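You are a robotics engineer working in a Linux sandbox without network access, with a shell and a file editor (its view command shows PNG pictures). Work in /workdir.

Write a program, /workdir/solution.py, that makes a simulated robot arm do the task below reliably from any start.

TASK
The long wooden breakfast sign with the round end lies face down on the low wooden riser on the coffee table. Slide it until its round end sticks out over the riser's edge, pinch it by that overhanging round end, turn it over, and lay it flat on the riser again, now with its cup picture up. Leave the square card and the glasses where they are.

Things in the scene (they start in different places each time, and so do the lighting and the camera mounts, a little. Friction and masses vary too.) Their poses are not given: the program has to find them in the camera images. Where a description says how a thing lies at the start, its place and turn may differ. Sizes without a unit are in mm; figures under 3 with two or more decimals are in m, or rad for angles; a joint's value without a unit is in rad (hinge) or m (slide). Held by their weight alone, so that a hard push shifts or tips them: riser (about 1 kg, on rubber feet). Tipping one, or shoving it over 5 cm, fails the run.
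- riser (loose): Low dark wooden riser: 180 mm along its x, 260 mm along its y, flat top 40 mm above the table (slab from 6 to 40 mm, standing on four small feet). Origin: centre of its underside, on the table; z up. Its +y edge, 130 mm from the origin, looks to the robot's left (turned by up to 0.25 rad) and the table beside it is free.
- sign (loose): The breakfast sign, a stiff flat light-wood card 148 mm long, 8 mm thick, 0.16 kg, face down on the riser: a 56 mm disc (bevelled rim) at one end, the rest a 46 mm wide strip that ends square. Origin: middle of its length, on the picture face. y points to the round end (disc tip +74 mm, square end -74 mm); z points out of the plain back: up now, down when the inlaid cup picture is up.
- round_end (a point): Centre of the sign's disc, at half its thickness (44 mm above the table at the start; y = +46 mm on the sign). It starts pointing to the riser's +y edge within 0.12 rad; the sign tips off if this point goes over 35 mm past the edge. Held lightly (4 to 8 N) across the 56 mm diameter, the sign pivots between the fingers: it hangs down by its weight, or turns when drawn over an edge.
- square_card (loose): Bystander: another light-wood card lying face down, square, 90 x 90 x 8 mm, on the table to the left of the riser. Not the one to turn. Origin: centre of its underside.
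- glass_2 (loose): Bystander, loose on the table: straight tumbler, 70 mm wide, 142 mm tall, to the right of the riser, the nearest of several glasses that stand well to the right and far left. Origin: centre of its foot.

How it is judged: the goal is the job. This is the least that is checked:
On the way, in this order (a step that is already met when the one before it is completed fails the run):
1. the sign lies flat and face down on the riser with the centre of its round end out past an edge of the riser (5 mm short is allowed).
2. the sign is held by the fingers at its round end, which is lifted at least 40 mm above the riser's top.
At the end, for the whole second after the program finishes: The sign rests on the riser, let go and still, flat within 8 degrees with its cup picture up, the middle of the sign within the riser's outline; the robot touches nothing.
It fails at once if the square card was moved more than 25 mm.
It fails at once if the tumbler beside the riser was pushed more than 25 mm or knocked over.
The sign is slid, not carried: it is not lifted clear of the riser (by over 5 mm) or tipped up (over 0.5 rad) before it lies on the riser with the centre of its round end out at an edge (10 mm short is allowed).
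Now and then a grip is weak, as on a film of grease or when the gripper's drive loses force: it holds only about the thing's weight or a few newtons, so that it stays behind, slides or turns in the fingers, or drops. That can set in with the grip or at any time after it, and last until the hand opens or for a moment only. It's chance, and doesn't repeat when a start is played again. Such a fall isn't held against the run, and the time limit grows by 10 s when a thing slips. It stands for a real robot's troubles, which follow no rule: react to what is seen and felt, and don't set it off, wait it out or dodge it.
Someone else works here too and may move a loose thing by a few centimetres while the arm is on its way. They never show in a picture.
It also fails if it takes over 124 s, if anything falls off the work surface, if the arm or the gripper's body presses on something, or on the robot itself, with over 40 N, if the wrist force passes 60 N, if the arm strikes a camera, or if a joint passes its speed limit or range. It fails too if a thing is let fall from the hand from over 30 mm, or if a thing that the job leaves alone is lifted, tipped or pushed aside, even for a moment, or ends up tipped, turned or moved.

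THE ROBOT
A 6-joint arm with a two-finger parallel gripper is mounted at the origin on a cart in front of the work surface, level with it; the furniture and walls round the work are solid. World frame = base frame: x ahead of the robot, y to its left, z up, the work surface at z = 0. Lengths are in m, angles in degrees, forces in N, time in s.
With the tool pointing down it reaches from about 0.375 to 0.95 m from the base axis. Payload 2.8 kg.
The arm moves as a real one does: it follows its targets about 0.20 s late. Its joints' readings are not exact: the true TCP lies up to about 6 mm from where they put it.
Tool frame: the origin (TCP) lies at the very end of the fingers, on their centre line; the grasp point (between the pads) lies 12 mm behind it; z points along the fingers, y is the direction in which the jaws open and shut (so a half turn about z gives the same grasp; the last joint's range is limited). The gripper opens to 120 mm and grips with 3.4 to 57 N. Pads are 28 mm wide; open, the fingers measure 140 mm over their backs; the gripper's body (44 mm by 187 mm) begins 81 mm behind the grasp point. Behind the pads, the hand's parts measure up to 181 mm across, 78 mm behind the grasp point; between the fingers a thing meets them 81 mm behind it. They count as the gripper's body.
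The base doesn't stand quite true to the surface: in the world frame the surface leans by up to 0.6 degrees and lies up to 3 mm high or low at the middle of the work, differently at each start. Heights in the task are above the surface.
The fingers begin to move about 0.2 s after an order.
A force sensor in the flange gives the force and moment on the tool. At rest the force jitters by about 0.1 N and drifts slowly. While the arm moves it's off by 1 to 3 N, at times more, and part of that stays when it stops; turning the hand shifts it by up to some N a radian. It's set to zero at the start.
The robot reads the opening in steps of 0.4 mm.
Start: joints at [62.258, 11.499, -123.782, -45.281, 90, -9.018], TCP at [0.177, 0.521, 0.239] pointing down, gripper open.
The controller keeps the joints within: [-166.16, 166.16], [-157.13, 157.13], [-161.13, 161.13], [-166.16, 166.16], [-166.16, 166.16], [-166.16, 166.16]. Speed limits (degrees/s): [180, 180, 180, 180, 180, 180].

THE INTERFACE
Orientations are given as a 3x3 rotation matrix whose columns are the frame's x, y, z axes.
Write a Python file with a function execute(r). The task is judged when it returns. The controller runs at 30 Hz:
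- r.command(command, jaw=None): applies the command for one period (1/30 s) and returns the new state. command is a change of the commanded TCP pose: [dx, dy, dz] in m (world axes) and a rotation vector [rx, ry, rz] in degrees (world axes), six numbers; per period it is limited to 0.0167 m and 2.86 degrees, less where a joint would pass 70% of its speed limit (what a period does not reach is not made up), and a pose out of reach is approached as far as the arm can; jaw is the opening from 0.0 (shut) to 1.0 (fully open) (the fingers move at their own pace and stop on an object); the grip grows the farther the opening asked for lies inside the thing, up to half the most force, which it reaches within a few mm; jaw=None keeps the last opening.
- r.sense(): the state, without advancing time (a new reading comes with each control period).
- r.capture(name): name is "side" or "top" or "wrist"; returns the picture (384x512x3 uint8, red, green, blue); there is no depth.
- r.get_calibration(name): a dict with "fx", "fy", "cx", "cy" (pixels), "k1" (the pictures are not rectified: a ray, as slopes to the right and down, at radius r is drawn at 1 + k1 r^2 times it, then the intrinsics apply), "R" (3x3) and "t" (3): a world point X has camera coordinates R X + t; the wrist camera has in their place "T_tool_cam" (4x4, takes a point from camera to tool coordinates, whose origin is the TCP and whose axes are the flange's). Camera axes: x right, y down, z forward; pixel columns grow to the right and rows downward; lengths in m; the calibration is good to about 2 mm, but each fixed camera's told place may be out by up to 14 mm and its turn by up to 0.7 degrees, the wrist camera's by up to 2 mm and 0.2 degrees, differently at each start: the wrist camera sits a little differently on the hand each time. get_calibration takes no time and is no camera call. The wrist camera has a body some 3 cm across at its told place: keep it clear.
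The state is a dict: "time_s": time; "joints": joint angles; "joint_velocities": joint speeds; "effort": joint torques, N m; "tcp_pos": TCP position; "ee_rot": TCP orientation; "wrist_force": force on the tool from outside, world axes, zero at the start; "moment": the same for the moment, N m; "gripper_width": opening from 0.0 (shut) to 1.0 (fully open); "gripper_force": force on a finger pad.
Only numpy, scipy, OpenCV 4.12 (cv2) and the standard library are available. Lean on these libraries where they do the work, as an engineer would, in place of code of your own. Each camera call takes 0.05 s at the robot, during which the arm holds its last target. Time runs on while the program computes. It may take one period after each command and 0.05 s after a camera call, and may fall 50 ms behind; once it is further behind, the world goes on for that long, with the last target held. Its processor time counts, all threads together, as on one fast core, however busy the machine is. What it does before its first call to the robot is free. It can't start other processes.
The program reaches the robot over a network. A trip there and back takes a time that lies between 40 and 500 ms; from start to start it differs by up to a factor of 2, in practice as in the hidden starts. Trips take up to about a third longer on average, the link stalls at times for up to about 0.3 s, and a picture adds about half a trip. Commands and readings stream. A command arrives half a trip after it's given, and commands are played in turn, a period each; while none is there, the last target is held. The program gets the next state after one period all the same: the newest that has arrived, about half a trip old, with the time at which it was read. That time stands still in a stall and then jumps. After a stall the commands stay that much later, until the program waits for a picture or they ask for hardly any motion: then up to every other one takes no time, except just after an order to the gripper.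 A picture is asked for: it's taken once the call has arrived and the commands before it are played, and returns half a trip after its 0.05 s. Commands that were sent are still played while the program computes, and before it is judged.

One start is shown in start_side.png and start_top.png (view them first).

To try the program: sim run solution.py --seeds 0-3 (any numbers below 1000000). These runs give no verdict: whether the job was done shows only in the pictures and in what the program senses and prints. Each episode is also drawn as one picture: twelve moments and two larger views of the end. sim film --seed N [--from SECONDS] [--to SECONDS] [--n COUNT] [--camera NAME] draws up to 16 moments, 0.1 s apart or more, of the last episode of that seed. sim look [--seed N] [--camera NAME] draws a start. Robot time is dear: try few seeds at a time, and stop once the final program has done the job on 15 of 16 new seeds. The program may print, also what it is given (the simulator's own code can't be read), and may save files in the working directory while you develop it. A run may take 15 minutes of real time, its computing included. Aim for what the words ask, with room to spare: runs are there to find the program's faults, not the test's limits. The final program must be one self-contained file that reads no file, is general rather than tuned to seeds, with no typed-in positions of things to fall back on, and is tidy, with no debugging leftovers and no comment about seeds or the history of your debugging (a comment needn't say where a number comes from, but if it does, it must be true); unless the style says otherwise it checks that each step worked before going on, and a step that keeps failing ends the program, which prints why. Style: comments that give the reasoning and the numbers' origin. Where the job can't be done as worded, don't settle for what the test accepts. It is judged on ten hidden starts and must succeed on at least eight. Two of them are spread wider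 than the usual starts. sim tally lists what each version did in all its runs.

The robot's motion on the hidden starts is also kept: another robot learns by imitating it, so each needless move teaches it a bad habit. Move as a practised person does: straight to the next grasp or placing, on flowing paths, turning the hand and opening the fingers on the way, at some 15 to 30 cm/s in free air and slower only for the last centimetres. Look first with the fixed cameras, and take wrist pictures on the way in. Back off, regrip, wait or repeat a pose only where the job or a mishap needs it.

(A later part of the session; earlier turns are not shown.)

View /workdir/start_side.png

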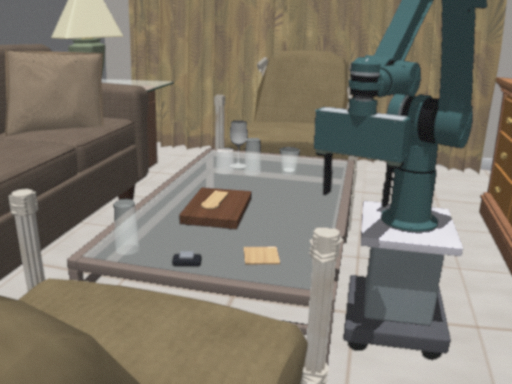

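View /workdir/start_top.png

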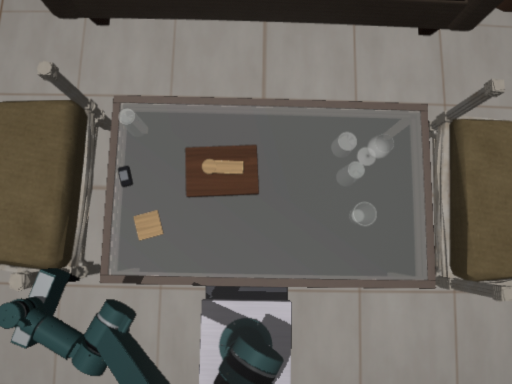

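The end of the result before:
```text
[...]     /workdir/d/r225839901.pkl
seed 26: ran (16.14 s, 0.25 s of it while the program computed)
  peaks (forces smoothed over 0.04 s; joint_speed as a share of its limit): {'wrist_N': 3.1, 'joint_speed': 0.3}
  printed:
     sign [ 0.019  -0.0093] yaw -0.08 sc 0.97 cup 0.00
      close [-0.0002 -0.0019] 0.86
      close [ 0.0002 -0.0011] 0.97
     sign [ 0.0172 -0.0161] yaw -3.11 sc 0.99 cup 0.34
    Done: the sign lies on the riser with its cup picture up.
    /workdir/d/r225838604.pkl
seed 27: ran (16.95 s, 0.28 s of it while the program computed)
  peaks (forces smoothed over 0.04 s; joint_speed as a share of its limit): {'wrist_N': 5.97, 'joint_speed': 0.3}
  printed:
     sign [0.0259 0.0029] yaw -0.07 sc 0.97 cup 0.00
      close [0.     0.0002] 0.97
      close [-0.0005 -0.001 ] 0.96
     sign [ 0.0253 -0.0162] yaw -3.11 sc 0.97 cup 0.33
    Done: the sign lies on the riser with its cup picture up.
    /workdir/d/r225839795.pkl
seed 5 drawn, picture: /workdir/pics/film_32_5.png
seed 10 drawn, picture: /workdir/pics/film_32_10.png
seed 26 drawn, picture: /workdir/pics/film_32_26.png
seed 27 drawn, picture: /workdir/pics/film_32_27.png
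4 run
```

```bash
cd /workdir; cat > scan.py <<'E'
import pickle,sys,glob
from solution import *
np.set_printoptions(precision=1,suppress=True,linewidth=250)
for f in sorted(glob.glob('d/r*.pkl')):
    log,pics=pickle.load(open(f,'rb'))
    t=View(*pics[0][1:]); g,_=find_riser(t,Frame([.6,0,.04],np.eye(3)),(.45,.6),.6,IN_PLANE); s0,_=find_sign(t,g)
    v=View(*pics[1][1:]); R,s1=find_riser(v,g,(.27,.27),.3,IN_SPACE); S,sc=find_sign(v,R)
    F=[l['gripper_force'] for l in log if abs(l['gripper_width']*120-55.6)<.6 and l['tcp_pos'][2]>.06]
    print(f,(R.pos-g.pos)[:2]*1e3,(R.local(S.pos)-g.local(s0.pos))[:2]*1e3,np.array([min(F),max(F)]) if F else '', 'trip %.2f'%pics[0][3]['time_s'])
E
python3 scan.py; cat solution.py
```

```text
d/r224940769.pkl [-15.  -6.] [-0.8 -0.2] [6.5 6.5] trip 0.35
d/r224940929.pkl [-3.7  8.8] [-0.8 -0.1] [6.5 6.5] trip 0.36
d/r225169297.pkl [-3.7  8.8] [-0.9 -0.1] [4.7 4.7] trip 0.36
d/r225171440.pkl [ 9.1 -5.2] [-1.1 -0.4] [4.7 4.7] trip 0.29
d/r225171523.pkl [-15.  -6.] [-0.8 -0.2] [4.7 4.7] trip 0.35
d/r225177672.pkl [-0.8  0. ] [-0.9  0.4] [4.7 4.7] trip 0.38
d/r225255760.pkl [-0.8  0. ] [-0.9  0.4] [4.7 4.7] trip 0.38
d/r225256182.pkl [-6.6 -3.3] [-0.4 -1.3] [4.7 4.7] trip 0.33
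d/r225257079.pkl [-0.1 -0.1] [-1.5 -0.6] [4.7 4.7] trip 0.38
d/r225259765.pkl [-3.1  3.8] [-1.4  0.2] [4.7 4.7] trip 0.44
d/r225285304.pkl [-3.9 -8.5] [-0.9  1. ] [4.7 4.7] trip 0.32
d/r225285428.pkl [-15.3  -6. ] [-1.8 -0.2] [4.6 4.7] trip 0.37
d/r225285783.pkl [15.2 -2.6] [-0.7 -0.9] [4.7 4.7] trip 0.48
d/r225287370.pkl [ -3.7 -11.5] [-1.  -0.7] [4.7 4.7] trip 0.28
d/r225452431.pkl [-1.7 11. ] [-0.3 -0.4] [0.4 4.7] trip 0.47
d/r225483316.pkl [-16.9 -14.5] [-1.4  0.1] [4.6 4.6] trip 0.47
d/r225519055.pkl [0.2 2.2] [-1.1 -0.2] [4.7 4.7] trip 0.39
d/r225602270.pkl [-4.  8.] [-1.  -0.3]  trip 0.42
d/r225659572.pkl [-4.3 -7.5] [-1.   0.9]  trip 0.32
d/r225661871.pkl [-1.3  0.7] [-0.8  0.5]  trip 0.38
d/r225662736.pkl [-4.5  8.4] [-1.1 -0.4]  trip 0.42
d/r225663992.pkl [-1.6  1. ] [-1.6 -0.6]  trip 0.38
d/r225732103.pkl [-4.5  8.4] [-1.1 -0.4] [4.7 4.7] trip 0.42
d/r225763554.pkl [  6.6 -18. ] [-1.1  0.3] [0.4 4.7] trip 0.51
d/r225807372.pkl [7.  1.2] [-1.3 -0.2] [4.7 4.7] trip 0.52
d/r225838604.pkl [ 10.9 -10.8] [ 0.  -0.4] [4.6 4.7] trip 0.30
d/r225838797.pkl [-4.3 -7.5] [-1.   0.9] [4.7 4.7] trip 0.32
d/r225839795.pkl [-10.2   3.1] [-1.3  0.3] [4.7 4.7] trip 0.38
d/r225839901.pkl [-1.3  0.7] [-0.8  0.5] [4.7 4.7] trip 0.38
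"""Turn the breakfast sign over on its riser.

The hand points down throughout, jaws across the sign. It takes the strip
lightly and slides the sign out, moves along to the overhanging disc and
pinches that across its diameter. It then carries the disc over a half circle
about the square end, which stays on the riser, so the sign pivots between the
pads like a page being turned. The riser bears part of the weight all the way,
and a sign that slips lands on it.

Lengths are in m and angles in rad unless a name says otherwise.
"""
import cv2
import numpy as np
from scipy.interpolate import BPoly
from scipy.optimize import least_squares
from scipy.spatial.transform import Rotation, Slerp

cv2.setNumThreads(1)  # all threads' processor time counts against the robot's clock

# Sizes from the task description.
RISER_HALF = np.array([0.090, 0.130])
RISER_TOP = 0.040
SLAB = 0.034
THICK = 0.008
DISC_R = 0.028
DISC_Y = 0.046
STRIP_HALF = 0.023
TAIL_Y = -0.074
JAW_MAX = 0.120
PAD_HALF = 0.014
DT = 1 / 30

# Seeing.
FILLET = 0.004  # rounding of the riser's edges, estimated from wrist pictures
FINGER_BIAS = np.array([-0.001, 0.0, 0.0024])  # what the fingertip fit reads on average
# With the mount corrected, the fingers touch the riser this much above where it is seen, within 0.5 mm.
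HEIGHT_BIAS = 0.0016
EDGE_TOLERANCE = 3.0  # pixels; the bevel moves the disc's sharpest edge by up to 2
MIN_SCORE = 0.6  # true outlines score 0.8 or more
LOOK_HEIGHT = 0.10  # from here the wrist camera just takes in the whole riser
SETTLE = 0.4  # s; the arm lags, and a picture taken on the move is 3 to 4 mm out

# Handling.
TIP_CLEARANCE = 0.0035  # over the riser; measured, the pads take the strip from 0 to 6 mm up
EDGE_RISE = 0.001  # at the +y edge the fingers meet the riser about this much sooner
STRIP_GRASP = 0.014  # just behind the disc, whose shoulders catch the pads if the grip slips
OVERHANG = 0.022  # of the disc's centre: the pads need 14 mm, the sign tips at 35 mm
OVERHANG_SLACK = 0.005
PINCH_DEPTH = 0.007  # disc centre behind the fingertips; shallow, so they can lay it down low
# Pad friction stops a hanging sign short of upright (17 degrees short at 6.5 N),
# and from there its end skids instead of turning. So the hand pinches leaning
# back and straightens at the top of the arc, which takes the sign past upright.
LEAN = np.radians(32)
# Openings, from the measured force curves.
STRIP_JAW = 0.04588  # about 2 N: ample to drag 1.6 N of weight, too little to drag the riser
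DISC_JAW = 0.05540  # about 4.7 N, at the free-turning end of the 4 to 8 N that lets it pivot
PASSING_JAW = 0.076  # 10 mm clear of the disc on either side
EMPTY = 0.3  # N; empty fingers read 0
JAMMED = 15.0  # N; the fingers have met something wider than they should
BLOCKED = 12.0  # N upward; well above the sensor's 1 to 3 N of error in motion

# Motion, in m/s, m/s^2 and rad/s.
FREE_SPEED = 0.30
WORK_SPEED = 0.16
ACCEL = 0.6
SOFT_BRAKE = 0.2  # takes the last 2 cm at under 9 cm/s
TURN_RATE = 1.1  # the controller clips at 1.5
LEVER = 0.12  # turning the hand counts as travel of a point this far up it

ATTEMPTS = 5  # at some 15 s each, inside the time limit

UP = np.array([0.0, 0.0, 1.0])

# How far a fit may stray from its start: x, y, z, tilt, tilt, turn (one sigma).
FIXED = 1e-5
IN_PLANE = np.array([0.02, 0.02, FIXED, FIXED, FIXED, 0.1])
IN_SPACE = np.array([0.02, 0.02, 0.01, 0.006, 0.006, 0.1])  # the table leans by up to 0.01


class Failure(Exception):
    """A step went wrong; `adjust` is how much higher to hold the fingertips next time."""

    def __init__(self, message, adjust=0.0):
        super().__init__(message)
        self.adjust = adjust


# ---------------------------------------------------------------- seeing

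class Frame:
    """A pose. The riser's lies in the middle of its top; the sign's in the
    middle of its length and thickness, y to the round end, z upward."""

    def __init__(self, pos, rot):
        self.pos, self.rot = np.array(pos, float), np.asarray(rot)

    def world(self, points):
        return self.pos + np.asarray(points) @ self.rot.T

    def local(self, points):
        return (np.asarray(points) - self.pos) @ self.rot

    def moved(self, offset, rotvec=(0, 0, 0)):
        return Frame(self.world(offset), self.rot @ Rotation.from_rotvec(rotvec).as_matrix())

    def yaw_of(self, other):
        x, y, _ = other.rot[:, 1] @ self.rot
        return np.arctan2(-x, y)


class View:
    """A picture with its camera's pose; `clear` marks what the hand doesn't hide."""

    def __init__(self, image, cal, state):
        self.image, self.cal = image.astype(np.float32), cal
        self.clear = np.ones(image.shape[:2], np.float32)
        self.tool = Frame(state["tcp_pos"], state["ee_rot"])
        self.half_gap = state["gripper_width"] * JAW_MAX / 2
        if "T_tool_cam" in cal:
            mount = np.asarray(cal["T_tool_cam"])
            self.cam = Frame(self.tool.world(mount[:3, 3]), self.tool.rot @ mount[:3, :3])
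            self.mask_hand()
        else:
            rot = np.asarray(cal["R"]).T
            self.cam = Frame(-rot @ cal["t"], rot)

    def blank(self, points):
        cv2.fillConvexPoly(self.clear, cv2.convexHull(np.int32(np.round(self.project(points)))), 0)

    def mask_hand(self):
        """Blank the fingers, their carriages and the body, as boxes a little oversize."""
        g = self.half_gap
        for side in (-1, 1):
            finger = [(x, side * y, z) for x in (-0.016, 0.016)
                      for y, z in ((g - 0.002, 0.001), (g + 0.012, 0.001), (g - 0.002, -0.09), (g + 0.016, -0.09))]
            carriage = [(x, side * y, -0.088) for x in (0, 0.024) for y in (g, g + 0.04)]
            self.blank(self.tool.world(finger))
            self.blank(self.tool.world(carriage))
        self.clear[int(self.project(self.tool.world([0.022, 0, -0.097]))[1]):] = 0

    def project(self, points):
        c, q = self.cal, self.cam.local(points)
        slope = q[..., :2] / np.maximum(q[..., 2:], 1e-3)
        # Capped, or the distortion would fold far-off rays back into the picture.
        r2 = np.minimum((slope ** 2).sum(-1, keepdims=True), 2.0)
        return slope * (1 + c["k1"] * r2) * [c["fx"], c["fy"]] + [c["cx"], c["cy"]]

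    def sample(self, pixels):
        """Colours (plus 1, so that ratios are safe) and visibility at a 2D array of pixels."""
        pixels = pixels.astype(np.float32)
        return (cv2.remap(self.image, pixels, None, cv2.INTER_LINEAR) + 1,
                cv2.remap(self.clear, pixels, None, cv2.INTER_LINEAR) > 0.99)

    def plan(self, frame, half, cell):
        """The picture redrawn to scale on the frame's xy plane."""
        x, y = np.meshgrid(*(np.arange(-int(h / cell), int(h / cell) + 1) * cell for h in half))
        grid = np.dstack([x, y, 0 * x])
        return (*self.sample(self.project(frame.world(grid))), grid)


def riser_shape(p, grow=0.0):
    return (np.abs(p[..., :2]) < RISER_HALF + grow).all(-1)


def sign_shape(p, grow=0.0):
    x, y = p[..., 0], p[..., 1]
    strip = (np.abs(x) < STRIP_HALF + grow) & (y > TAIL_Y - grow) & (y < DISC_Y)
    return strip | (np.hypot(x, y - DISC_Y) < DISC_R + grow)


def riser_outline(eye):
    """Points and outward normals of the riser's silhouette as seen from `eye`."""
    points, normals = [], []
    for axis in (0, 1):
        for side in (-1, 1):
            normal, along = side * np.eye(3)[axis], np.eye(3)[1 - axis]
            # From beyond a side, the silhouette is its lower edge.
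            beyond = eye @ normal > RISER_HALF[axis]
            centre = normal * (RISER_HALF[axis] - FILLET) - UP * (SLAB - FILLET if beyond else FILLET)
            graze = np.cross(along, eye - centre)
            graze *= np.sign(graze @ normal) * FILLET / np.linalg.norm(graze)
            reach = along * (RISER_HALF[1 - axis] - 0.010)
            points.append(centre + graze + np.linspace(-reach, reach, 30))
            normals.append(np.tile(normal, (30, 1)))
    return np.vstack(points), np.vstack(normals)


def sign_outline(eye):
    """The same for the sign. The bevelled disc is widest at half its thickness."""
    a = np.radians(np.linspace(-25, 205, 40))
    ring = np.c_[np.cos(a), np.sin(a), 0 * a]
    points, normals = [DISC_R * ring + [0, DISC_Y, 0]], [ring]
    sides = [([s * STRIP_HALF, TAIL_Y + 0.005], [s * STRIP_HALF, 0.024], [s, 0, 0], 20) for s in (-1, 1)]
    for start, end, normal, n in sides + [([-0.018, TAIL_Y], [0.018, TAIL_Y], [0, -1, 0], 12)]:
        z = -THICK / 2 if (eye[:2] - start) @ normal[:2] > 0 else THICK / 2
        points.append(np.linspace([*start, z], [*end, z], n))
        normals.append(np.tile(normal, (n, 1)))
    return np.vstack(points), np.vstack(normals)


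def warmth(rgb):
    """Log of red over blue: 0.5 to 0.8 for wood, near 0 for the table, in light or shade."""
    return np.log(rgb[..., 0] / rgb[..., 2])


def riser_edge(inner, outer):
    return warmth(inner) > warmth(outer) + 0.12


def sign_edge(inner, outer):
    """The sign is lighter than the riser and, where it overhangs, warmer than the table."""
    return (inner[..., 1] > 1.15 * outer[..., 1]) | riser_edge(inner, outer)


def finger_edge(inner, outer):
    return inner[..., 0] < 0.75 * outer[..., 0]


def match(evidence, grid, shape, reach, margin, yaws):
    """Coarse search: the place and turn at which `shape` best covers positive
    evidence with negative evidence in a rim round it."""
    cell = grid[0, 1, 0] - grid[0, 0, 0]
    n = int((reach + margin) / cell)
    p = np.dstack(np.meshgrid(*[np.arange(-n, n + 1) * cell] * 2))
    inside = shape(p)
    rim = shape(p, margin) & ~inside
    template = np.float32(inside / inside.sum() - rim / rim.sum())
    found = []
    for yaw in yaws:
        turn = cv2.getRotationMatrix2D((n, n), -np.degrees(yaw), 1.0)
        scores = cv2.matchTemplate(np.float32(evidence), cv2.warpAffine(template, turn, template.shape), cv2.TM_CCORR)
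        _, score, _, (col, row) = cv2.minMaxLoc(scores)
        found.append((score, grid[row + n, col + n], yaw * UP))
    return max(found, key=lambda f: f[0])[1:]


def find_edges(view, points, normals, span, is_edge):
    """Look `span` pixels either way across an outline for the sharpest step of the
    right kind. Returns its place, the direction looked in, found, and visible."""
    pixels = view.project(points)
    tangent = view.project(points + 1e-3 * np.cross(UP, normals)) - pixels
    out = np.c_[tangent[:, 1], -tangent[:, 0]]
    out *= np.sign(((view.project(points + 1e-3 * normals) - pixels) * out).sum(1, keepdims=True))
    out /= np.linalg.norm(out, axis=1, keepdims=True) + 1e-12
    half = 5  # in half pixels: edges are blurred over some 4 pixels
    steps = np.arange(-2 * span - half, 2 * span + half + 1) / 2
    rgb, clear = view.sample(pixels[:, None] + steps[:, None] * out[:, None])
    sharpness = np.linalg.norm(rgb[:, half + 1:1 - half] - rgb[:, half - 1:-half - 1], axis=2)
    sharpness *= is_edge(rgb[:, :-2 * half], rgb[:, 2 * half:])
    k, i = sharpness.argmax(1), np.arange(len(points))
    # Sub-pixel place: how much of the window has the inner colour.
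    across = (i[:, None], k[:, None] + np.arange(2 * half + 1))
    window = rgb[across] - rgb[across][:, -1:]
    share = (window * window[:, :1]).sum(2) / ((window[:, :1] ** 2).sum(2) + 1e-6)
    offset = steps[k] + (np.clip(share, 0, 1).sum(1) - 0.5) / 2
    return pixels + offset[:, None] * out, out, sharpness[i, k] > 6, clear[across].all(1) & clear[:, len(steps) // 2]


def fit(view, start, outline, is_edge, sigma, spans=(8, 3)):
    """Pull a pose onto the picture's edges. Returns it, with a score from 0 to 1
    for how much of its visible outline lies on an edge."""
    points, normals = outline(start.local(view.cam.pos))

    def pose(q):
        return start.moved(*np.split(q * sigma, 2))

    def misfit(q):
        return ((view.project(pose(q).world(points[used])) - edge[used]) * out[used]).sum(1)

    q = np.zeros(6)
    for span in spans:
        edge, out, found, visible = find_edges(view, pose(q).world(points), normals @ pose(q).rot.T, span, is_edge)
        used = found & visible
        q = least_squares(lambda q: np.r_[misfit(q), 0.4 * q], q, loss="soft_l1", f_scale=0.4, max_nfev=25, ftol=1e-5).x
    return pose(q), np.exp(-(misfit(q) / EDGE_TOLERANCE) ** 2).sum() / max(visible.sum(), 20)


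def mount_error(view):
    """How far the wrist camera sits from its told place, in tool axes, from where
    the fingertips appear. Their gap gives the depth, which matters most."""
    points, normals, g = [], [], view.half_gap
    for s in (-1, 1):
        points += [np.linspace([-0.010, s * g, 0], [0.009, s * g, 0], 20),
                   np.linspace([PAD_HALF, s * (g + 0.0045), 0], [PAD_HALF, s * (g + 0.008), 0], 5)]
        normals += [np.tile([0, -s, 0], (20, 1)), np.tile([1, 0, 0], (5, 1))]
    points, normals = view.tool.world(np.vstack(points)), np.vstack(normals) @ view.tool.rot.T
    edge, out, found, _ = find_edges(view, points, normals, 8, finger_edge)

    def misfit(mm):
        drawn = view.project(points - view.tool.rot @ mm / 1000)
        return np.r_[((drawn - edge) * out).sum(1)[found], 0.1 * mm]

    if found.mean() < 0.75:
        return np.zeros(3)
    seen = least_squares(misfit, np.zeros(3), loss="soft_l1", f_scale=0.4).x / 1000
    return np.clip(seen - FINGER_BIAS, -0.0025, 0.0025)  # the mount is good to 2 mm; more is a bad fit


def find_riser(view, guess, half, turn, sigma):
    """Search within `half` (x, y) and `turn` of the guess."""
    rgb, clear, grid = view.plan(guess, half, 0.005)
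    level = np.uint8(np.clip(warmth(rgb), 0, 0.6) * 400)
    threshold, _ = cv2.threshold(level[clear], 0, 255, cv2.THRESH_OTSU)
    evidence = np.where(level > threshold, 1, -1) * clear
    rough = guess.moved(*match(evidence, grid, riser_shape, 0.16, 0.02, np.arange(-turn, turn + 0.01, 0.05)))
    return fit(view, rough, riser_outline, riser_edge, sigma)


def pale(rgb, riser_rgb):
    """Light wood is less red than the riser, and even in shade not darker."""
    green = rgb[..., 1] / rgb[..., 0]
    return (green > 1.06 * riser_rgb[1] / riser_rgb[0]) & (rgb[..., 1] > 0.9 * riser_rgb[1])


def riser_colour(view, riser):
    rgb, clear, _ = view.plan(riser, RISER_HALF, 0.005)
    return np.median(rgb[clear], axis=0)


def find_sign(view, riser):
    """The sign lying flat on the riser, at any place and turn."""
    level = riser.moved(UP * THICK / 2)
    rgb, clear, grid = view.plan(level, RISER_HALF + 0.07, 0.003)
    # Beside the riser the grey table would pass for pale too, so that says nothing.
    evidence = np.where(pale(rgb, riser_colour(view, riser)), 1, -1) * (clear & riser_shape(grid, -0.003))
    rough = level.moved(*match(evidence, grid, sign_shape, 0.078, 0.009, np.arange(-np.pi, np.pi, 0.09)))
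    # The two ends differ too little for the coarse search to tell them apart.
    return best_fit(view, [rough, rough.moved([0, 0, 0], np.pi * UP)], sign_outline, sign_edge)


def best_fit(view, starts, outline, is_edge):
    return max((fit(view, s, outline, is_edge, IN_PLANE, (12, 5, 3)) for s in starts), key=lambda f: f[1])


def cup_share(view, riser, sign):
    """Share of the disc's middle that is dark inlay."""
    rgb, clear, _ = view.plan(sign.moved([0, DISC_Y, THICK / 2]), (0.014, 0.014), 0.001)
    return (~pale(rgb, riser_colour(view, riser)) & clear).mean()


# ---------------------------------------------------------------- moving

def ease(u):
    u = np.clip(u, 0, 1)
    return u * u * (3 - 2 * u)


def hand_over(frame):
    """Hand pointing down on a frame, jaws along its x, camera on its +y side."""
    return frame.rot @ np.array([[0, 1, 0], [1, 0, 0], [0, 0, -1]])


def never():
    return False


class Arm:
    """Keeps count of the commanded pose, since commands are increments and readings are late."""

    def __init__(self, robot):
        self.robot = robot
        self.state = robot.sense()
        self.pos, self.rot = self.state["tcp_pos"], self.state["ee_rot"]
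        self.jaw = JAW_MAX

    @property
    def gap(self):
        return self.state["gripper_width"] * JAW_MAX

    @property
    def grip(self):
        return self.state["gripper_force"]

    def blocked(self):
        return self.state["wrist_force"][2] > BLOCKED

    def step(self, pos, rot):
        turn = Rotation.from_matrix(rot @ self.rot.T).as_rotvec(degrees=True)
        self.state = self.robot.command(np.r_[pos - self.pos, turn], self.jaw / JAW_MAX)
        self.pos, self.rot = pos, rot

    def hold(self, seconds, until=never):
        for _ in range(round(seconds / DT)):
            if until():
                break
            self.step(self.pos, self.rot)
        return until()

    def follow(self, path, rots, speed, brake=ACCEL, stop=never):
        """Run through dense poses from rest to rest. Returns the index of the
        next pose if `stop` ends the move early, else None."""
        angle = (rots[1:] * rots[:-1].inv()).magnitude()
        ds = np.hypot(np.linalg.norm(np.diff(path, axis=0), axis=1), LEVER * angle) + 1e-9
        s = np.r_[0, np.cumsum(ds)]
        v = np.minimum(speed, np.sqrt(2 * np.minimum(ACCEL * s, brake * (s[-1] - s))))
        t = np.r_[0, np.cumsum(np.maximum(2 * ds / (v[1:] + v[:-1]), angle / TURN_RATE))]
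        times = np.linspace(0, t[-1], int(t[-1] / DT) + 2)[1:]
        points = np.column_stack([np.interp(times, t, axis) for axis in path.T])
        for time, pos, rot in zip(times, points, Slerp(t, rots)(times).as_matrix()):
            self.step(pos, rot)
            if stop():
                return np.searchsorted(t, time)
        return None

    def move(self, control, rot, speed, brake=ACCEL, guarded=False):
        """A Bezier curve from here by the control points, turning to `rot` on the way."""
        u = np.linspace(0, 1, 200)
        path = BPoly(np.array([self.pos, *control])[:, None], [0, 1])(u)
        rots = Slerp([0, 1], Rotation.from_matrix([self.rot, rot]))(ease(u))
        if self.follow(path, rots, speed, brake, self.blocked if guarded else never) is not None:
            raise Failure("the fingers came down on something", adjust=0.001)

    def view(self, camera):
        image = self.robot.capture(camera)
        self.state = self.robot.sense()
        return View(image, self.robot.get_calibration(camera), self.state)


# ---------------------------------------------------------------- the job

class Job:
    def __init__(self, robot):
        self.arm = Arm(robot)
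        self.riser = self.sign = self.mount = None
        self.clearance = TIP_CLEARANCE

    def survey(self):
        """The riser's rough pose from the top camera, which can be 2 to 3 cm out."""
        reach = Frame([0.62, 0, RISER_TOP], np.eye(3))  # the search covers all the arm can reach
        riser, score = find_riser(self.arm.view("top"), reach, (0.45, 0.60), 0.6, IN_PLANE)
        if score < MIN_SCORE:
            raise Failure("the top camera doesn't show the riser")
        self.riser = riser

    def wrist_view(self):
        self.arm.hold(SETTLE)
        view = self.arm.view("wrist")
        if self.mount is None:
            self.mount = mount_error(view)
        view.cam.pos += view.tool.rot @ self.mount + HEIGHT_BIAS * UP
        return view

    def look(self):
        """Open the hand, go above the riser, and measure it and the sign. This is
        the way in as well as the way out. Returns whether the cup is up."""
        if self.riser is None:
            self.survey()
        arm, spot = self.arm, self.riser.world([0, 0.005, LOOK_HEIGHT])
        arm.jaw = JAW_MAX
        # From low down, rise before going sideways.
        via = arm.pos + UP * max(0.6 * (spot - arm.pos)[2], 0)
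        arm.move([via, spot], hand_over(self.riser), FREE_SPEED, 2 * SOFT_BRAKE)
        view = self.wrist_view()
        # At rest the reading shows where the commanded pose is; at the start the arm sagged 4 mm below it.
        arm.pos, arm.rot = view.tool.pos, view.tool.rot
        riser, score = find_riser(view, self.riser, (0.27, 0.27), 0.3, IN_SPACE)
        if score < MIN_SCORE:
            self.riser = None
            raise Failure("the wrist camera doesn't show the riser")
        self.riser = riser
        self.sign, score = find_sign(view, riser)
        if score < MIN_SCORE or not riser_shape(riser.local(self.sign.pos)):
            raise Failure("the sign isn't lying flat on the riser")
        return cup_share(view, riser, self.sign) > 0.17  # the cup reads about 0.35, the back 0

    def at_edge(self):
        """Whether the round end sticks out as far as it should, with room to turn over."""
        x, y, _ = self.riser.local(self.sign.world([0, DISC_Y, 0]))
        return (abs(y - RISER_HALF[1] - OVERHANG) < OVERHANG_SLACK
                and abs(x) < 0.045 and abs(self.riser.yaw_of(self.sign)) < 0.12)

    def close(self, jaw, force, what):
        """Close until the pads feel `force` at the expected width."""
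        arm = self.arm
        arm.jaw = jaw

        def holding():
            return arm.grip > force and arm.gap < jaw + 0.0015

        # The slowest link, a stall and the fingers' travel come to under 2 s.
        arm.hold(2.0, lambda: holding() or arm.grip > JAMMED or arm.blocked())
        if arm.blocked():
            raise Failure(f"the fingers came down on something at the {what}", adjust=0.001)
        if not holding():
            raise Failure(f"no grip on the {what}: {arm.grip:.1f} N at {arm.gap * 1000:.1f} mm",
                          adjust=-0.001 if arm.grip < force else 0.0)

    def slide(self):
        """Take the strip lightly and draw the sign along the riser to its +y edge."""
        arm = self.arm
        if abs(self.riser.yaw_of(self.sign)) > 1.8:
            raise Failure("the sign points away from the edge, beyond the wrist's range")
        # Wide open on the way down, in case the sign has been moved since the picture.
        grasp = Frame(self.sign.world([0, STRIP_GRASP, self.clearance - THICK / 2]), hand_over(self.sign))
        arm.move([grasp.pos + 0.05 * UP, grasp.pos], grasp.rot, FREE_SPEED, SOFT_BRAKE, guarded=True)
        self.close(STRIP_JAW, 0.7, "strip")
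        height = self.clearance + EDGE_RISE - THICK / 2
        for _ in range(3):
            x = np.clip(self.riser.local(self.sign.pos)[0], -0.03, 0.03)
            goal = self.riser.moved([x, RISER_HALF[1] + OVERHANG - DISC_Y, THICK / 2])
            held_at = [*self.sign.local(arm.pos)[:2], height]
            arm.move([goal.world(held_at)], goal.rot @ self.sign.rot.T @ arm.rot, WORK_SPEED)
            # Measure before letting go, as the sign may be out too far to stay. Only
            # their ends show now, so the fits start from a row of places along y.
            view = self.wrist_view()
            shifts = [[0, y, 0] for y in np.linspace(-0.045, 0.045, 7)]
            sign, sign_score = best_fit(view, map(goal.moved, shifts), sign_outline, sign_edge)
            view.blank(sign.world(sign_outline(UP)[0]))  # it hides part of the riser's edge
            riser, riser_score = best_fit(view, map(self.riser.moved, shifts), riser_outline, riser_edge)
            if min(riser_score, sign_score) < MIN_SCORE:
                break
            self.riser, self.sign = riser, sign
            if self.at_edge():
                return
        arm.move([grasp.pos], grasp.rot, WORK_SPEED)  # back to where it lay safely
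        raise Failure("the round end didn't come to the edge")

    def pinch(self):
        """Pinch the overhanging disc across its diameter, the hand leaning back."""
        arm = self.arm
        arm.jaw = PASSING_JAW
        arm.hold(0.1)  # so that the pads are off the strip before the hand leaves
        rot = hand_over(self.sign.moved([0, 0, 0], [-LEAN, 0, 0]))
        tip = self.sign.world([0, DISC_Y, 0]) + PINCH_DEPTH * rot[:, 2]
        # Joint friction dips the tips by up to 3 mm as the hand starts to lean, so from the
        # strip they hop up first. They arrive along the fingers, clear of the riser's edge.
        hop = arm.pos + UP * max(0.020 - self.riser.local(arm.pos)[2], 0)
        arm.move([hop, tip - 0.022 * rot[:, 2], tip], rot, WORK_SPEED, 2 * SOFT_BRAKE, guarded=True)
        self.close(DISC_JAW, 3.0, "round end")

    def turn_over(self):
        """Carry the disc over the sign's square end and lay it down beyond."""
        arm, length = self.arm, DISC_Y - TAIL_Y
        # The arc ends with the fingertips just clear of the riser.
        end = PINCH_DEPTH + TIP_CLEARANCE - THICK / 2
        a = np.linspace(0, np.pi - np.arcsin(end / length), 300)
        # At the top the sign rolls from one edge of its square end onto the other.
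        y = length * (np.cos(a) - 1) - THICK * ease((a - 1.2) / 0.7)
        z = length * np.sin(a) - THICK / 2 * (1 - np.abs(np.cos(a)))
        # 1 mm extra there lets that end swing through without jamming.
        z += 0.001 * np.sin(a) ** 4
        # Well past upright the end slides freely, and 35 mm of that centres the sign on the riser.
        y += 0.035 * ease((a - 2.0) / (a[-1] - 2.0))
        # The hand straightens between 57 and 115 degrees, where the sign's weight hardly turns it.
        lean = -LEAN * (1 - ease(a - 1.0))
        rots = Rotation.from_rotvec(np.outer(lean, self.sign.rot[:, 0])) * Rotation.from_matrix(hand_over(self.sign))
        path = self.sign.world(np.c_[0 * y, DISC_Y + y, z]) + rots.apply(PINCH_DEPTH * UP)

        def lost():
            return arm.grip < EMPTY

        start = 0
        while start is not None and start < len(path) - 2:
            stopped = arm.follow(path[start:], rots[start:], WORK_SPEED, SOFT_BRAKE, lost)
            start = None if stopped is None else start + stopped
            # Opening on a sign that is still there would drop it, so make sure it has gone.
            if not arm.hold(0.5, lambda: not lost()):
                raise Failure("the sign slipped out of the fingers")
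        arm.hold(0.15)  # the arm takes that much longer to arrive than the fingers to start

    def release(self):
        """Give the fingers a head start on the hand, so that they don't drag the sign."""
        self.arm.jaw = JAW_MAX
        self.arm.hold(0.15)

    def run(self):
        """Whatever goes wrong, a fresh look tells which step comes next."""
        for attempt in range(ATTEMPTS + 1):
            try:
                if self.look():
                    print("Done: the sign lies on the riser with its cup picture up.")
                    return
                if attempt == ATTEMPTS:
                    raise Failure("the sign is still face down")
                if not self.at_edge():
                    self.slide()
                self.pinch()
                self.turn_over()
            except Failure as failure:
                print(f"Step failed: {failure}.")
                self.clearance = np.clip(self.clearance + failure.adjust, 0.0015, 0.0055)
            self.release()
        print("Stopped: the step above kept failing.")


def execute(r):
    Job(r).run()
```

```bash
cd /workdir; python3 - <<'E'
s=open('solution.py').read()
def rep(a,b):
    global s
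    assert s.count(a)==1,a
    s=s.replace(a,b)
a=s.index("The hand points down throughout"); b=s.index("Lengths are in m")
s=s[:a]+'''The hand works from above, jaws across the sign. It takes the strip lightly and
slides the sign out, moves along to the overhanging disc and pinches that across
its diameter. It then carries the disc over a half circle about the square end,
so the sign pivots between the pads like a page being turned. That end stays on
or just above the riser, so a sign that slips has the riser to land on.

'''+s[b:]
rep("(17 degrees short at 6.5 N)","(some 17 degrees at 6.5 N)")
rep("at the start the arm sagged 4 mm below it.","the very first reading sags 4 mm below it.")
rep('''        reach = Frame([0.62, 0, RISER_TOP], np.eye(3))  # the search covers all the arm can reach
        riser, score = find_riser(self.arm.view("top"), reach,''','''        area = Frame([0.62, 0, RISER_TOP], np.eye(3))  # search the whole work area, 0.9 by 1.2 m
        riser, score = find_riser(self.arm.view("top"), area,''')
rep("# the arm takes that much longer to arrive than the fingers to start","# the arm lags more than the fingers; it must be down before they open")
rep('''                print(f"Step failed: {failure}.")
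''','''                if attempt == ATTEMPTS:
                    print(f"Stopped after {ATTEMPTS} attempts: {failure}.")
                    return
                print(f"Step failed: {failure}.")
''')
rep('''        print("Stopped: the step above kept failing.")
''','')
rep('''    if found.mean() < 0.75:
        return np.zeros(3)
''','''    if found.mean() < 0.75:  # too little contrast: the told place is the best guess
        return np.zeros(3)
''')
open('solution.py','w').write(s)
E
sim run solution.py --seeds 100-107
```

```text
seed 100: ran (18.18 s, 0.23 s of it while the program computed)
  peaks (forces smoothed over 0.04 s; joint_speed as a share of its limit): {'wrist_N': 7.88, 'joint_speed': 0.36}
  printed:
    Done: the sign lies on the riser with its cup picture up.
seed 101: ran (17.71 s, 0.25 s of it while the program computed)
  peaks (forces smoothed over 0.04 s; joint_speed as a share of its limit): {'wrist_N': 9.67, 'joint_speed': 0.32}
  printed:
    Done: the sign lies on the riser with its cup picture up.
seed 102: ran (16.83 s, 0.26 s of it while the program computed)
  peaks (forces smoothed over 0.04 s; joint_speed as a share of its limit): {'wrist_N': 6.87, 'joint_speed': 0.3}
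  printed:
    Done: the sign lies on the riser with its cup picture up.
seed 103: ran (17.33 s, 0.23 s of it while the program computed)
  peaks (forces smoothed over 0.04 s; joint_speed as a share of its limit): {'wrist_N': 5.17, 'joint_speed': 0.33}
  printed:
    Done: the sign lies on the riser with its cup picture up.
seed 104: ran (16.47 s, 0.28 s of it while the program computed)
  peaks (forces smoothed over 0.04 s; joint_speed as a share of its limit): {'wrist_N': 5.51, 'joint_speed': 0.37}
  printed:
    Done: the sign lies on the riser with its cup picture up.
seed 105: ran (16.35 s, 0.28 s of it while the program computed)
  peaks (forces smoothed over 0.04 s; joint_speed as a share of its limit): {'wrist_N': 4.62, 'joint_speed': 0.29}
  printed:
    Done: the sign lies on the riser with its cup picture up.
seed 106: ran (18.03 s, 0.26 s of it while the program computed)
  peaks (forces smoothed over 0.04 s; joint_speed as a share of its limit): {'wrist_N': 3.64, 'joint_speed': 0.31}
  printed:
    Done: the sign lies on the riser with its cup picture up.
seed 107: ran (17.36 s, 0.28 s of it while the program computed)
  peaks (forces smoothed over 0.04 s; joint_speed as a share of its limit): {'wrist_N': 7.26, 'joint_speed': 0.31}
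  printed:
    Done: the sign lies on the riser with its cup picture up.
seed 100 drawn, picture: /workdir/pics/film_40_100.png
seed 101 drawn, picture: /workdir/pics/film_40_101.png
seed 102 drawn, picture: /workdir/pics/film_40_102.png
seed 103 drawn, picture: /workdir/pics/film_40_103.png
seed 104 drawn, picture: /workdir/pics/film_40_104.png
seed 105 drawn, picture: /workdir/pics/film_40_105.png
seed 106 drawn, picture: /workdir/pics/film_40_106.png
seed 107 drawn, picture: /workdir/pics/film_40_107.png
8 run
```

```bash
cd /workdir; sim run solution.py --seeds 108-115; python3 -c "
import cv2,glob,numpy as np
o=[]
for s in range(100,116):
    im=cv2.imread(sorted(glob.glob(f'pics/film_*_{s}.png'))[-1]); o.append(cv2.resize(im[675:],None,fx=.42,fy=.42,interpolation=cv2.INTER_AREA))
cv2.imwrite('v.png',np.vstack([np.hstack(o[i:i+4]) for i in range(0,16,4)]))"; sim film --seed 101 --from 6 --to 16 --n 16 --camera wrist; sim tally
```

View /workdir/v.png

```text
seed 108: ran (17.29 s, 0.25 s of it while the program computed)
  peaks (forces smoothed over 0.04 s; joint_speed as a share of its limit): {'wrist_N': 5.57, 'joint_speed': 0.28}
  printed:
    Done: the sign lies on the riser with its cup picture up.
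seed 109: ran (17.1 s, 0.3 s of it while the program computed)
  peaks (forces smoothed over 0.04 s; joint_speed as a share of its limit): {'wrist_N': 6.46, 'joint_speed': 0.32}
  printed:
    Done: the sign lies on the riser with its cup picture up.
seed 110: ran (18.16 s, 0.25 s of it while the program computed)
  peaks (forces smoothed over 0.04 s; joint_speed as a share of its limit): {'wrist_N': 9.76, 'joint_speed': 0.32}
  printed:
    Done: the sign lies on the riser with its cup picture up.
seed 111: ran (17.52 s, 0.3 s of it while the program computed)
  peaks (forces smoothed over 0.04 s; joint_speed as a share of its limit): {'wrist_N': 4.5, 'joint_speed': 0.29}
  printed:
    Done: the sign lies on the riser with its cup picture up.
seed 112: ran (17.11 s, 0.28 s of it while the program computed)
  peaks (forces smoothed over 0.04 s; joint_speed as a share of its limit): {'wrist_N': 8.44, 'joint_speed': 0.36}
  printed:
    Done: the sign lies on the riser with its cup picture up.
seed 113: ran (16.52 s, 0.3 s of it while the program computed)
  peaks (forces smoothed over 0.04 s; joint_speed as a share of its limit): {'wrist_N': 5.2, 'joint_speed': 0.3}
  printed:
    Done: the sign lies on the riser with its cup picture up.
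seed 114: ran (17.22 s, 0.28 s of it while the program computed)
  peaks (forces smoothed over 0.04 s; joint_speed as a share of its limit): {'wrist_N': 10.12, 'joint_speed': 0.31}
  printed:
    Done: the sign lies on the riser with its cup picture up.
seed 115: ran (17.43 s, 0.28 s of it while the program computed)
  peaks (forces smoothed over 0.04 s; joint_speed as a share of its limit): {'wrist_N': 5.54, 'joint_speed': 0.3}
  printed:
    Done: the sign lies on the riser with its cup picture up.
seed 108 drawn, picture: /workdir/pics/film_48_108.png
seed 109 drawn, picture: /workdir/pics/film_48_109.png
seed 110 drawn, picture: /workdir/pics/film_48_110.png
seed 111 drawn, picture: /workdir/pics/film_48_111.png
seed 112 drawn, picture: /workdir/pics/film_48_112.png
seed 113 drawn, picture: /workdir/pics/film_48_113.png
seed 114 drawn, picture: /workdir/pics/film_48_114.png
seed 115 drawn, picture: /workdir/pics/film_48_115.png
8 run
picture: /workdir/pics/part_2_101.png
versions 1-4: 5 runs
version 5, dev.py: 4 runs, on seeds 2-5; peak wrist force 14 N, highest fall 1 mm, largest shift of a thing to be left alone 0 mm
version 6, dev.py: 8 runs, on seeds 5-12; peak wrist force 11 N, highest fall 2 mm, largest shift of a thing to be left alone 0 mm
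version 7, i20.py: 1 runs, on seeds 20; peak wrist force 6 N, highest fall 25 mm, largest shift of a thing to be left alone 0 mm
version 8, i21.py: 1 runs, on seeds 21; peak wrist force 3 N, highest fall 35 mm, largest shift of a thing to be left alone 0 mm
version 9, i22.py: 1 runs, on seeds 22; peak wrist force 12 N, highest fall 1 mm, largest shift of a thing to be left alone 0 mm
version 10, i23.py: 1 runs, on seeds 23; peak wrist force 14 N, highest fall 0 mm, largest shift of a thing to be left alone 0 mm
version 11, e4.py: 4 runs, on seeds 5-6,10,23; peak wrist force 20 N, highest fall 0 mm, largest shift of a thing to be left alone 0 mm
version 12, i23.py: 1 runs, on seeds 23; peak wrist force 8 N, highest fall 0 mm, largest shift of a thing to be left alone 0 mm
version 13, i24.py: 1 runs, on seeds 24; peak wrist force 2 N, highest fall 26 mm, largest shift of a thing to be left alone 0 mm
version 14, i25.py: 1 runs, on seeds 25; peak wrist force 7 N, highest fall 0 mm, largest shift of a thing to be left alone 0 mm
version 15, dev.py: 4 runs, on seeds 5,10,26-27; peak wrist force 6 N, highest fall 1 mm, largest shift of a thing to be left alone 0 mm
version 16, solution.py as it stands: 16 runs, on seeds 100-115; peak wrist force 10 N, highest fall 2 mm, largest shift of a thing to be left alone 0 mm
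```

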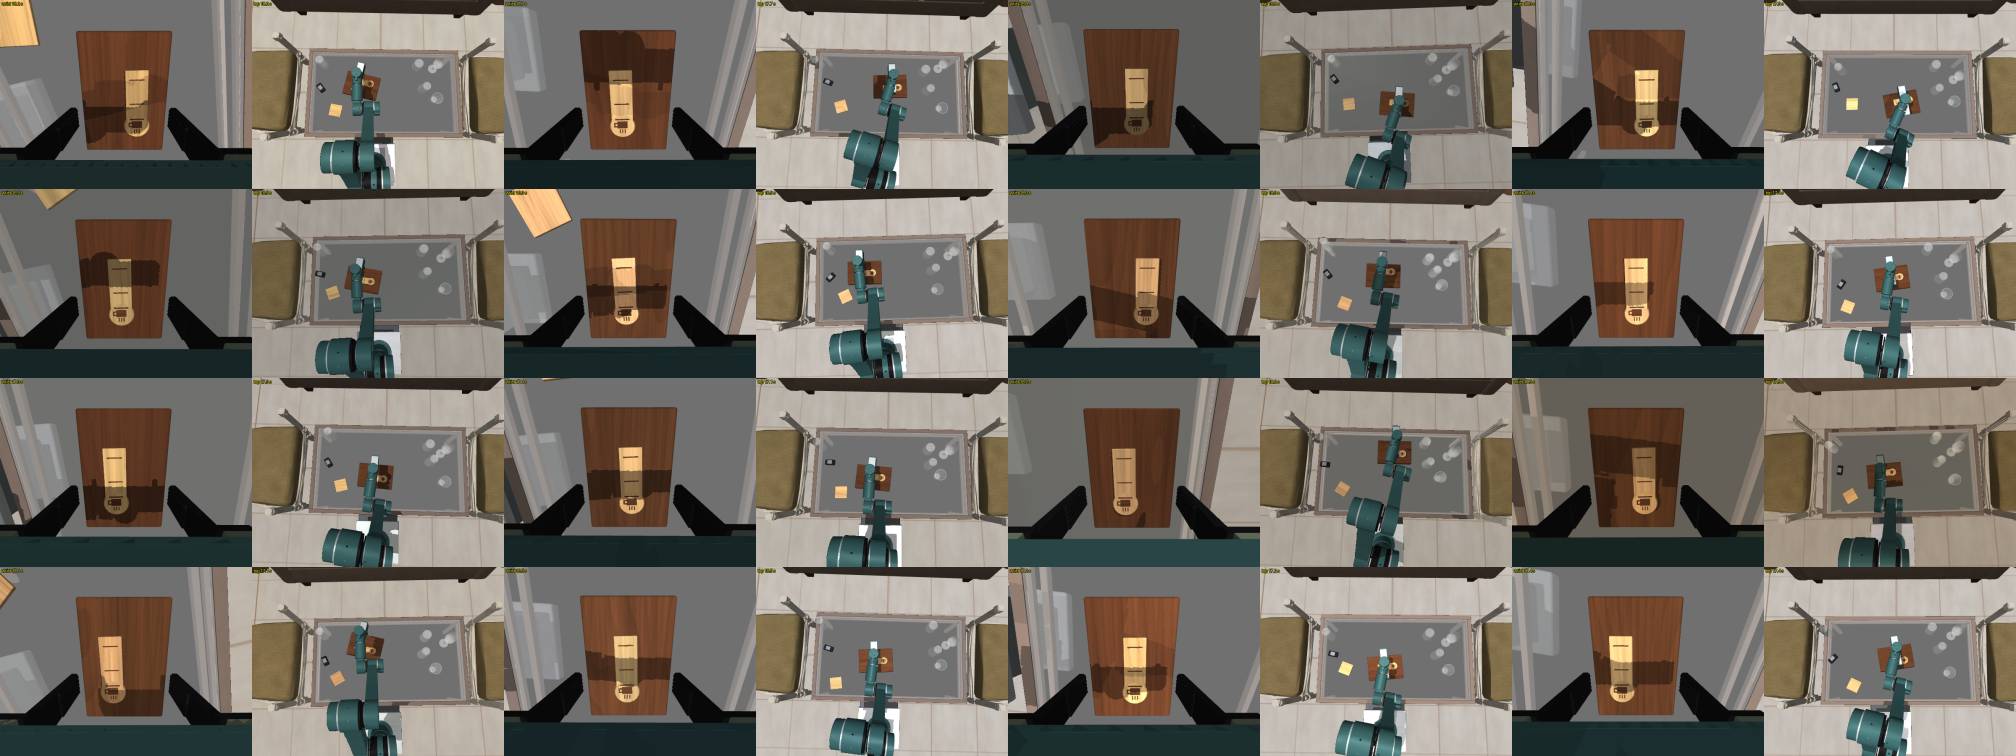

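View /workdir/pics/part_2_101.png

```bash
cd /workdir; grep -n -i 'seed\|pickle\|open(\|debug' solution.py; wc -l solution.py; mkdir -p scratch; mv d p_*.png v.png *.sh scratch/; for f in *.py; do [ $f != solution.py ] && mv $f scratch/; done; rm -rf __pycache__; ls
```

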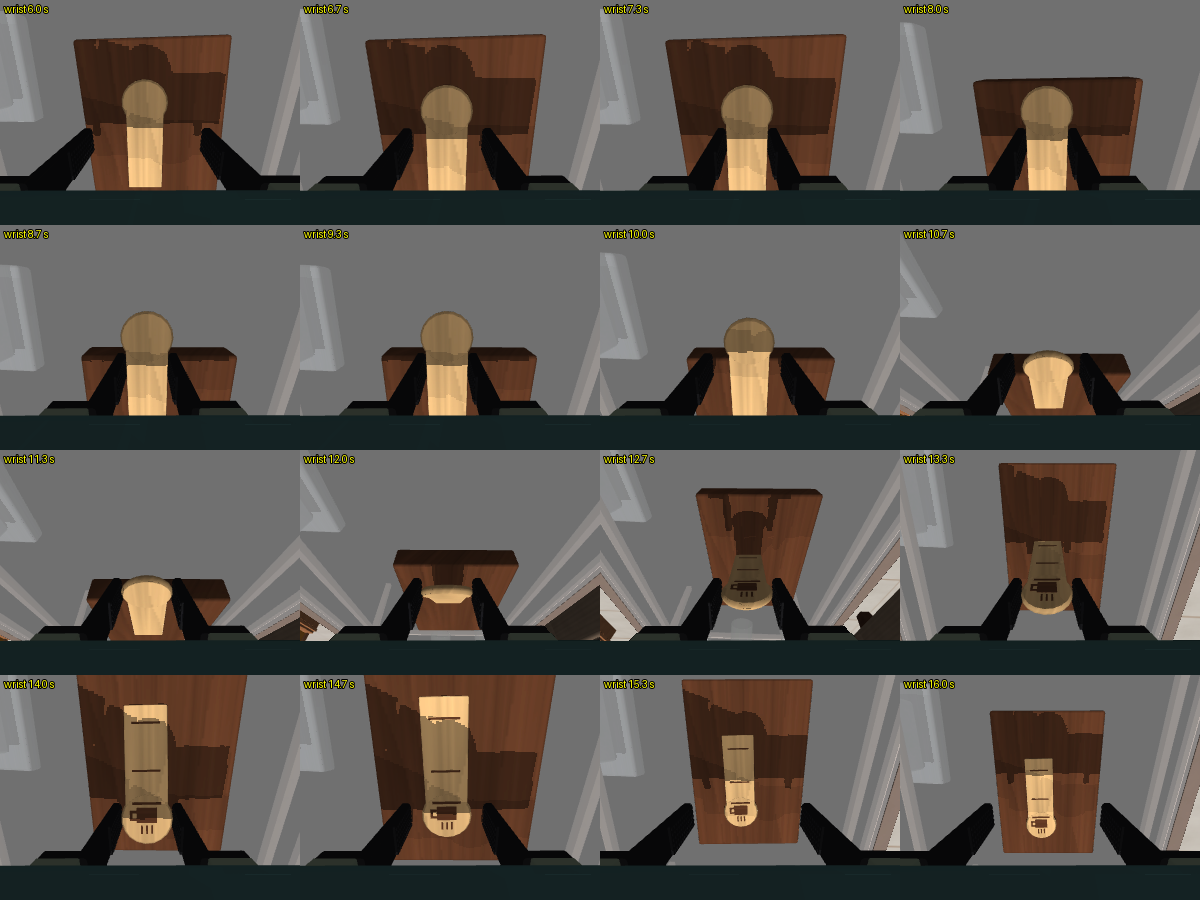

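```text
588 solution.py
pics
scratch
solution.py
start_side.png
start_top.png
```

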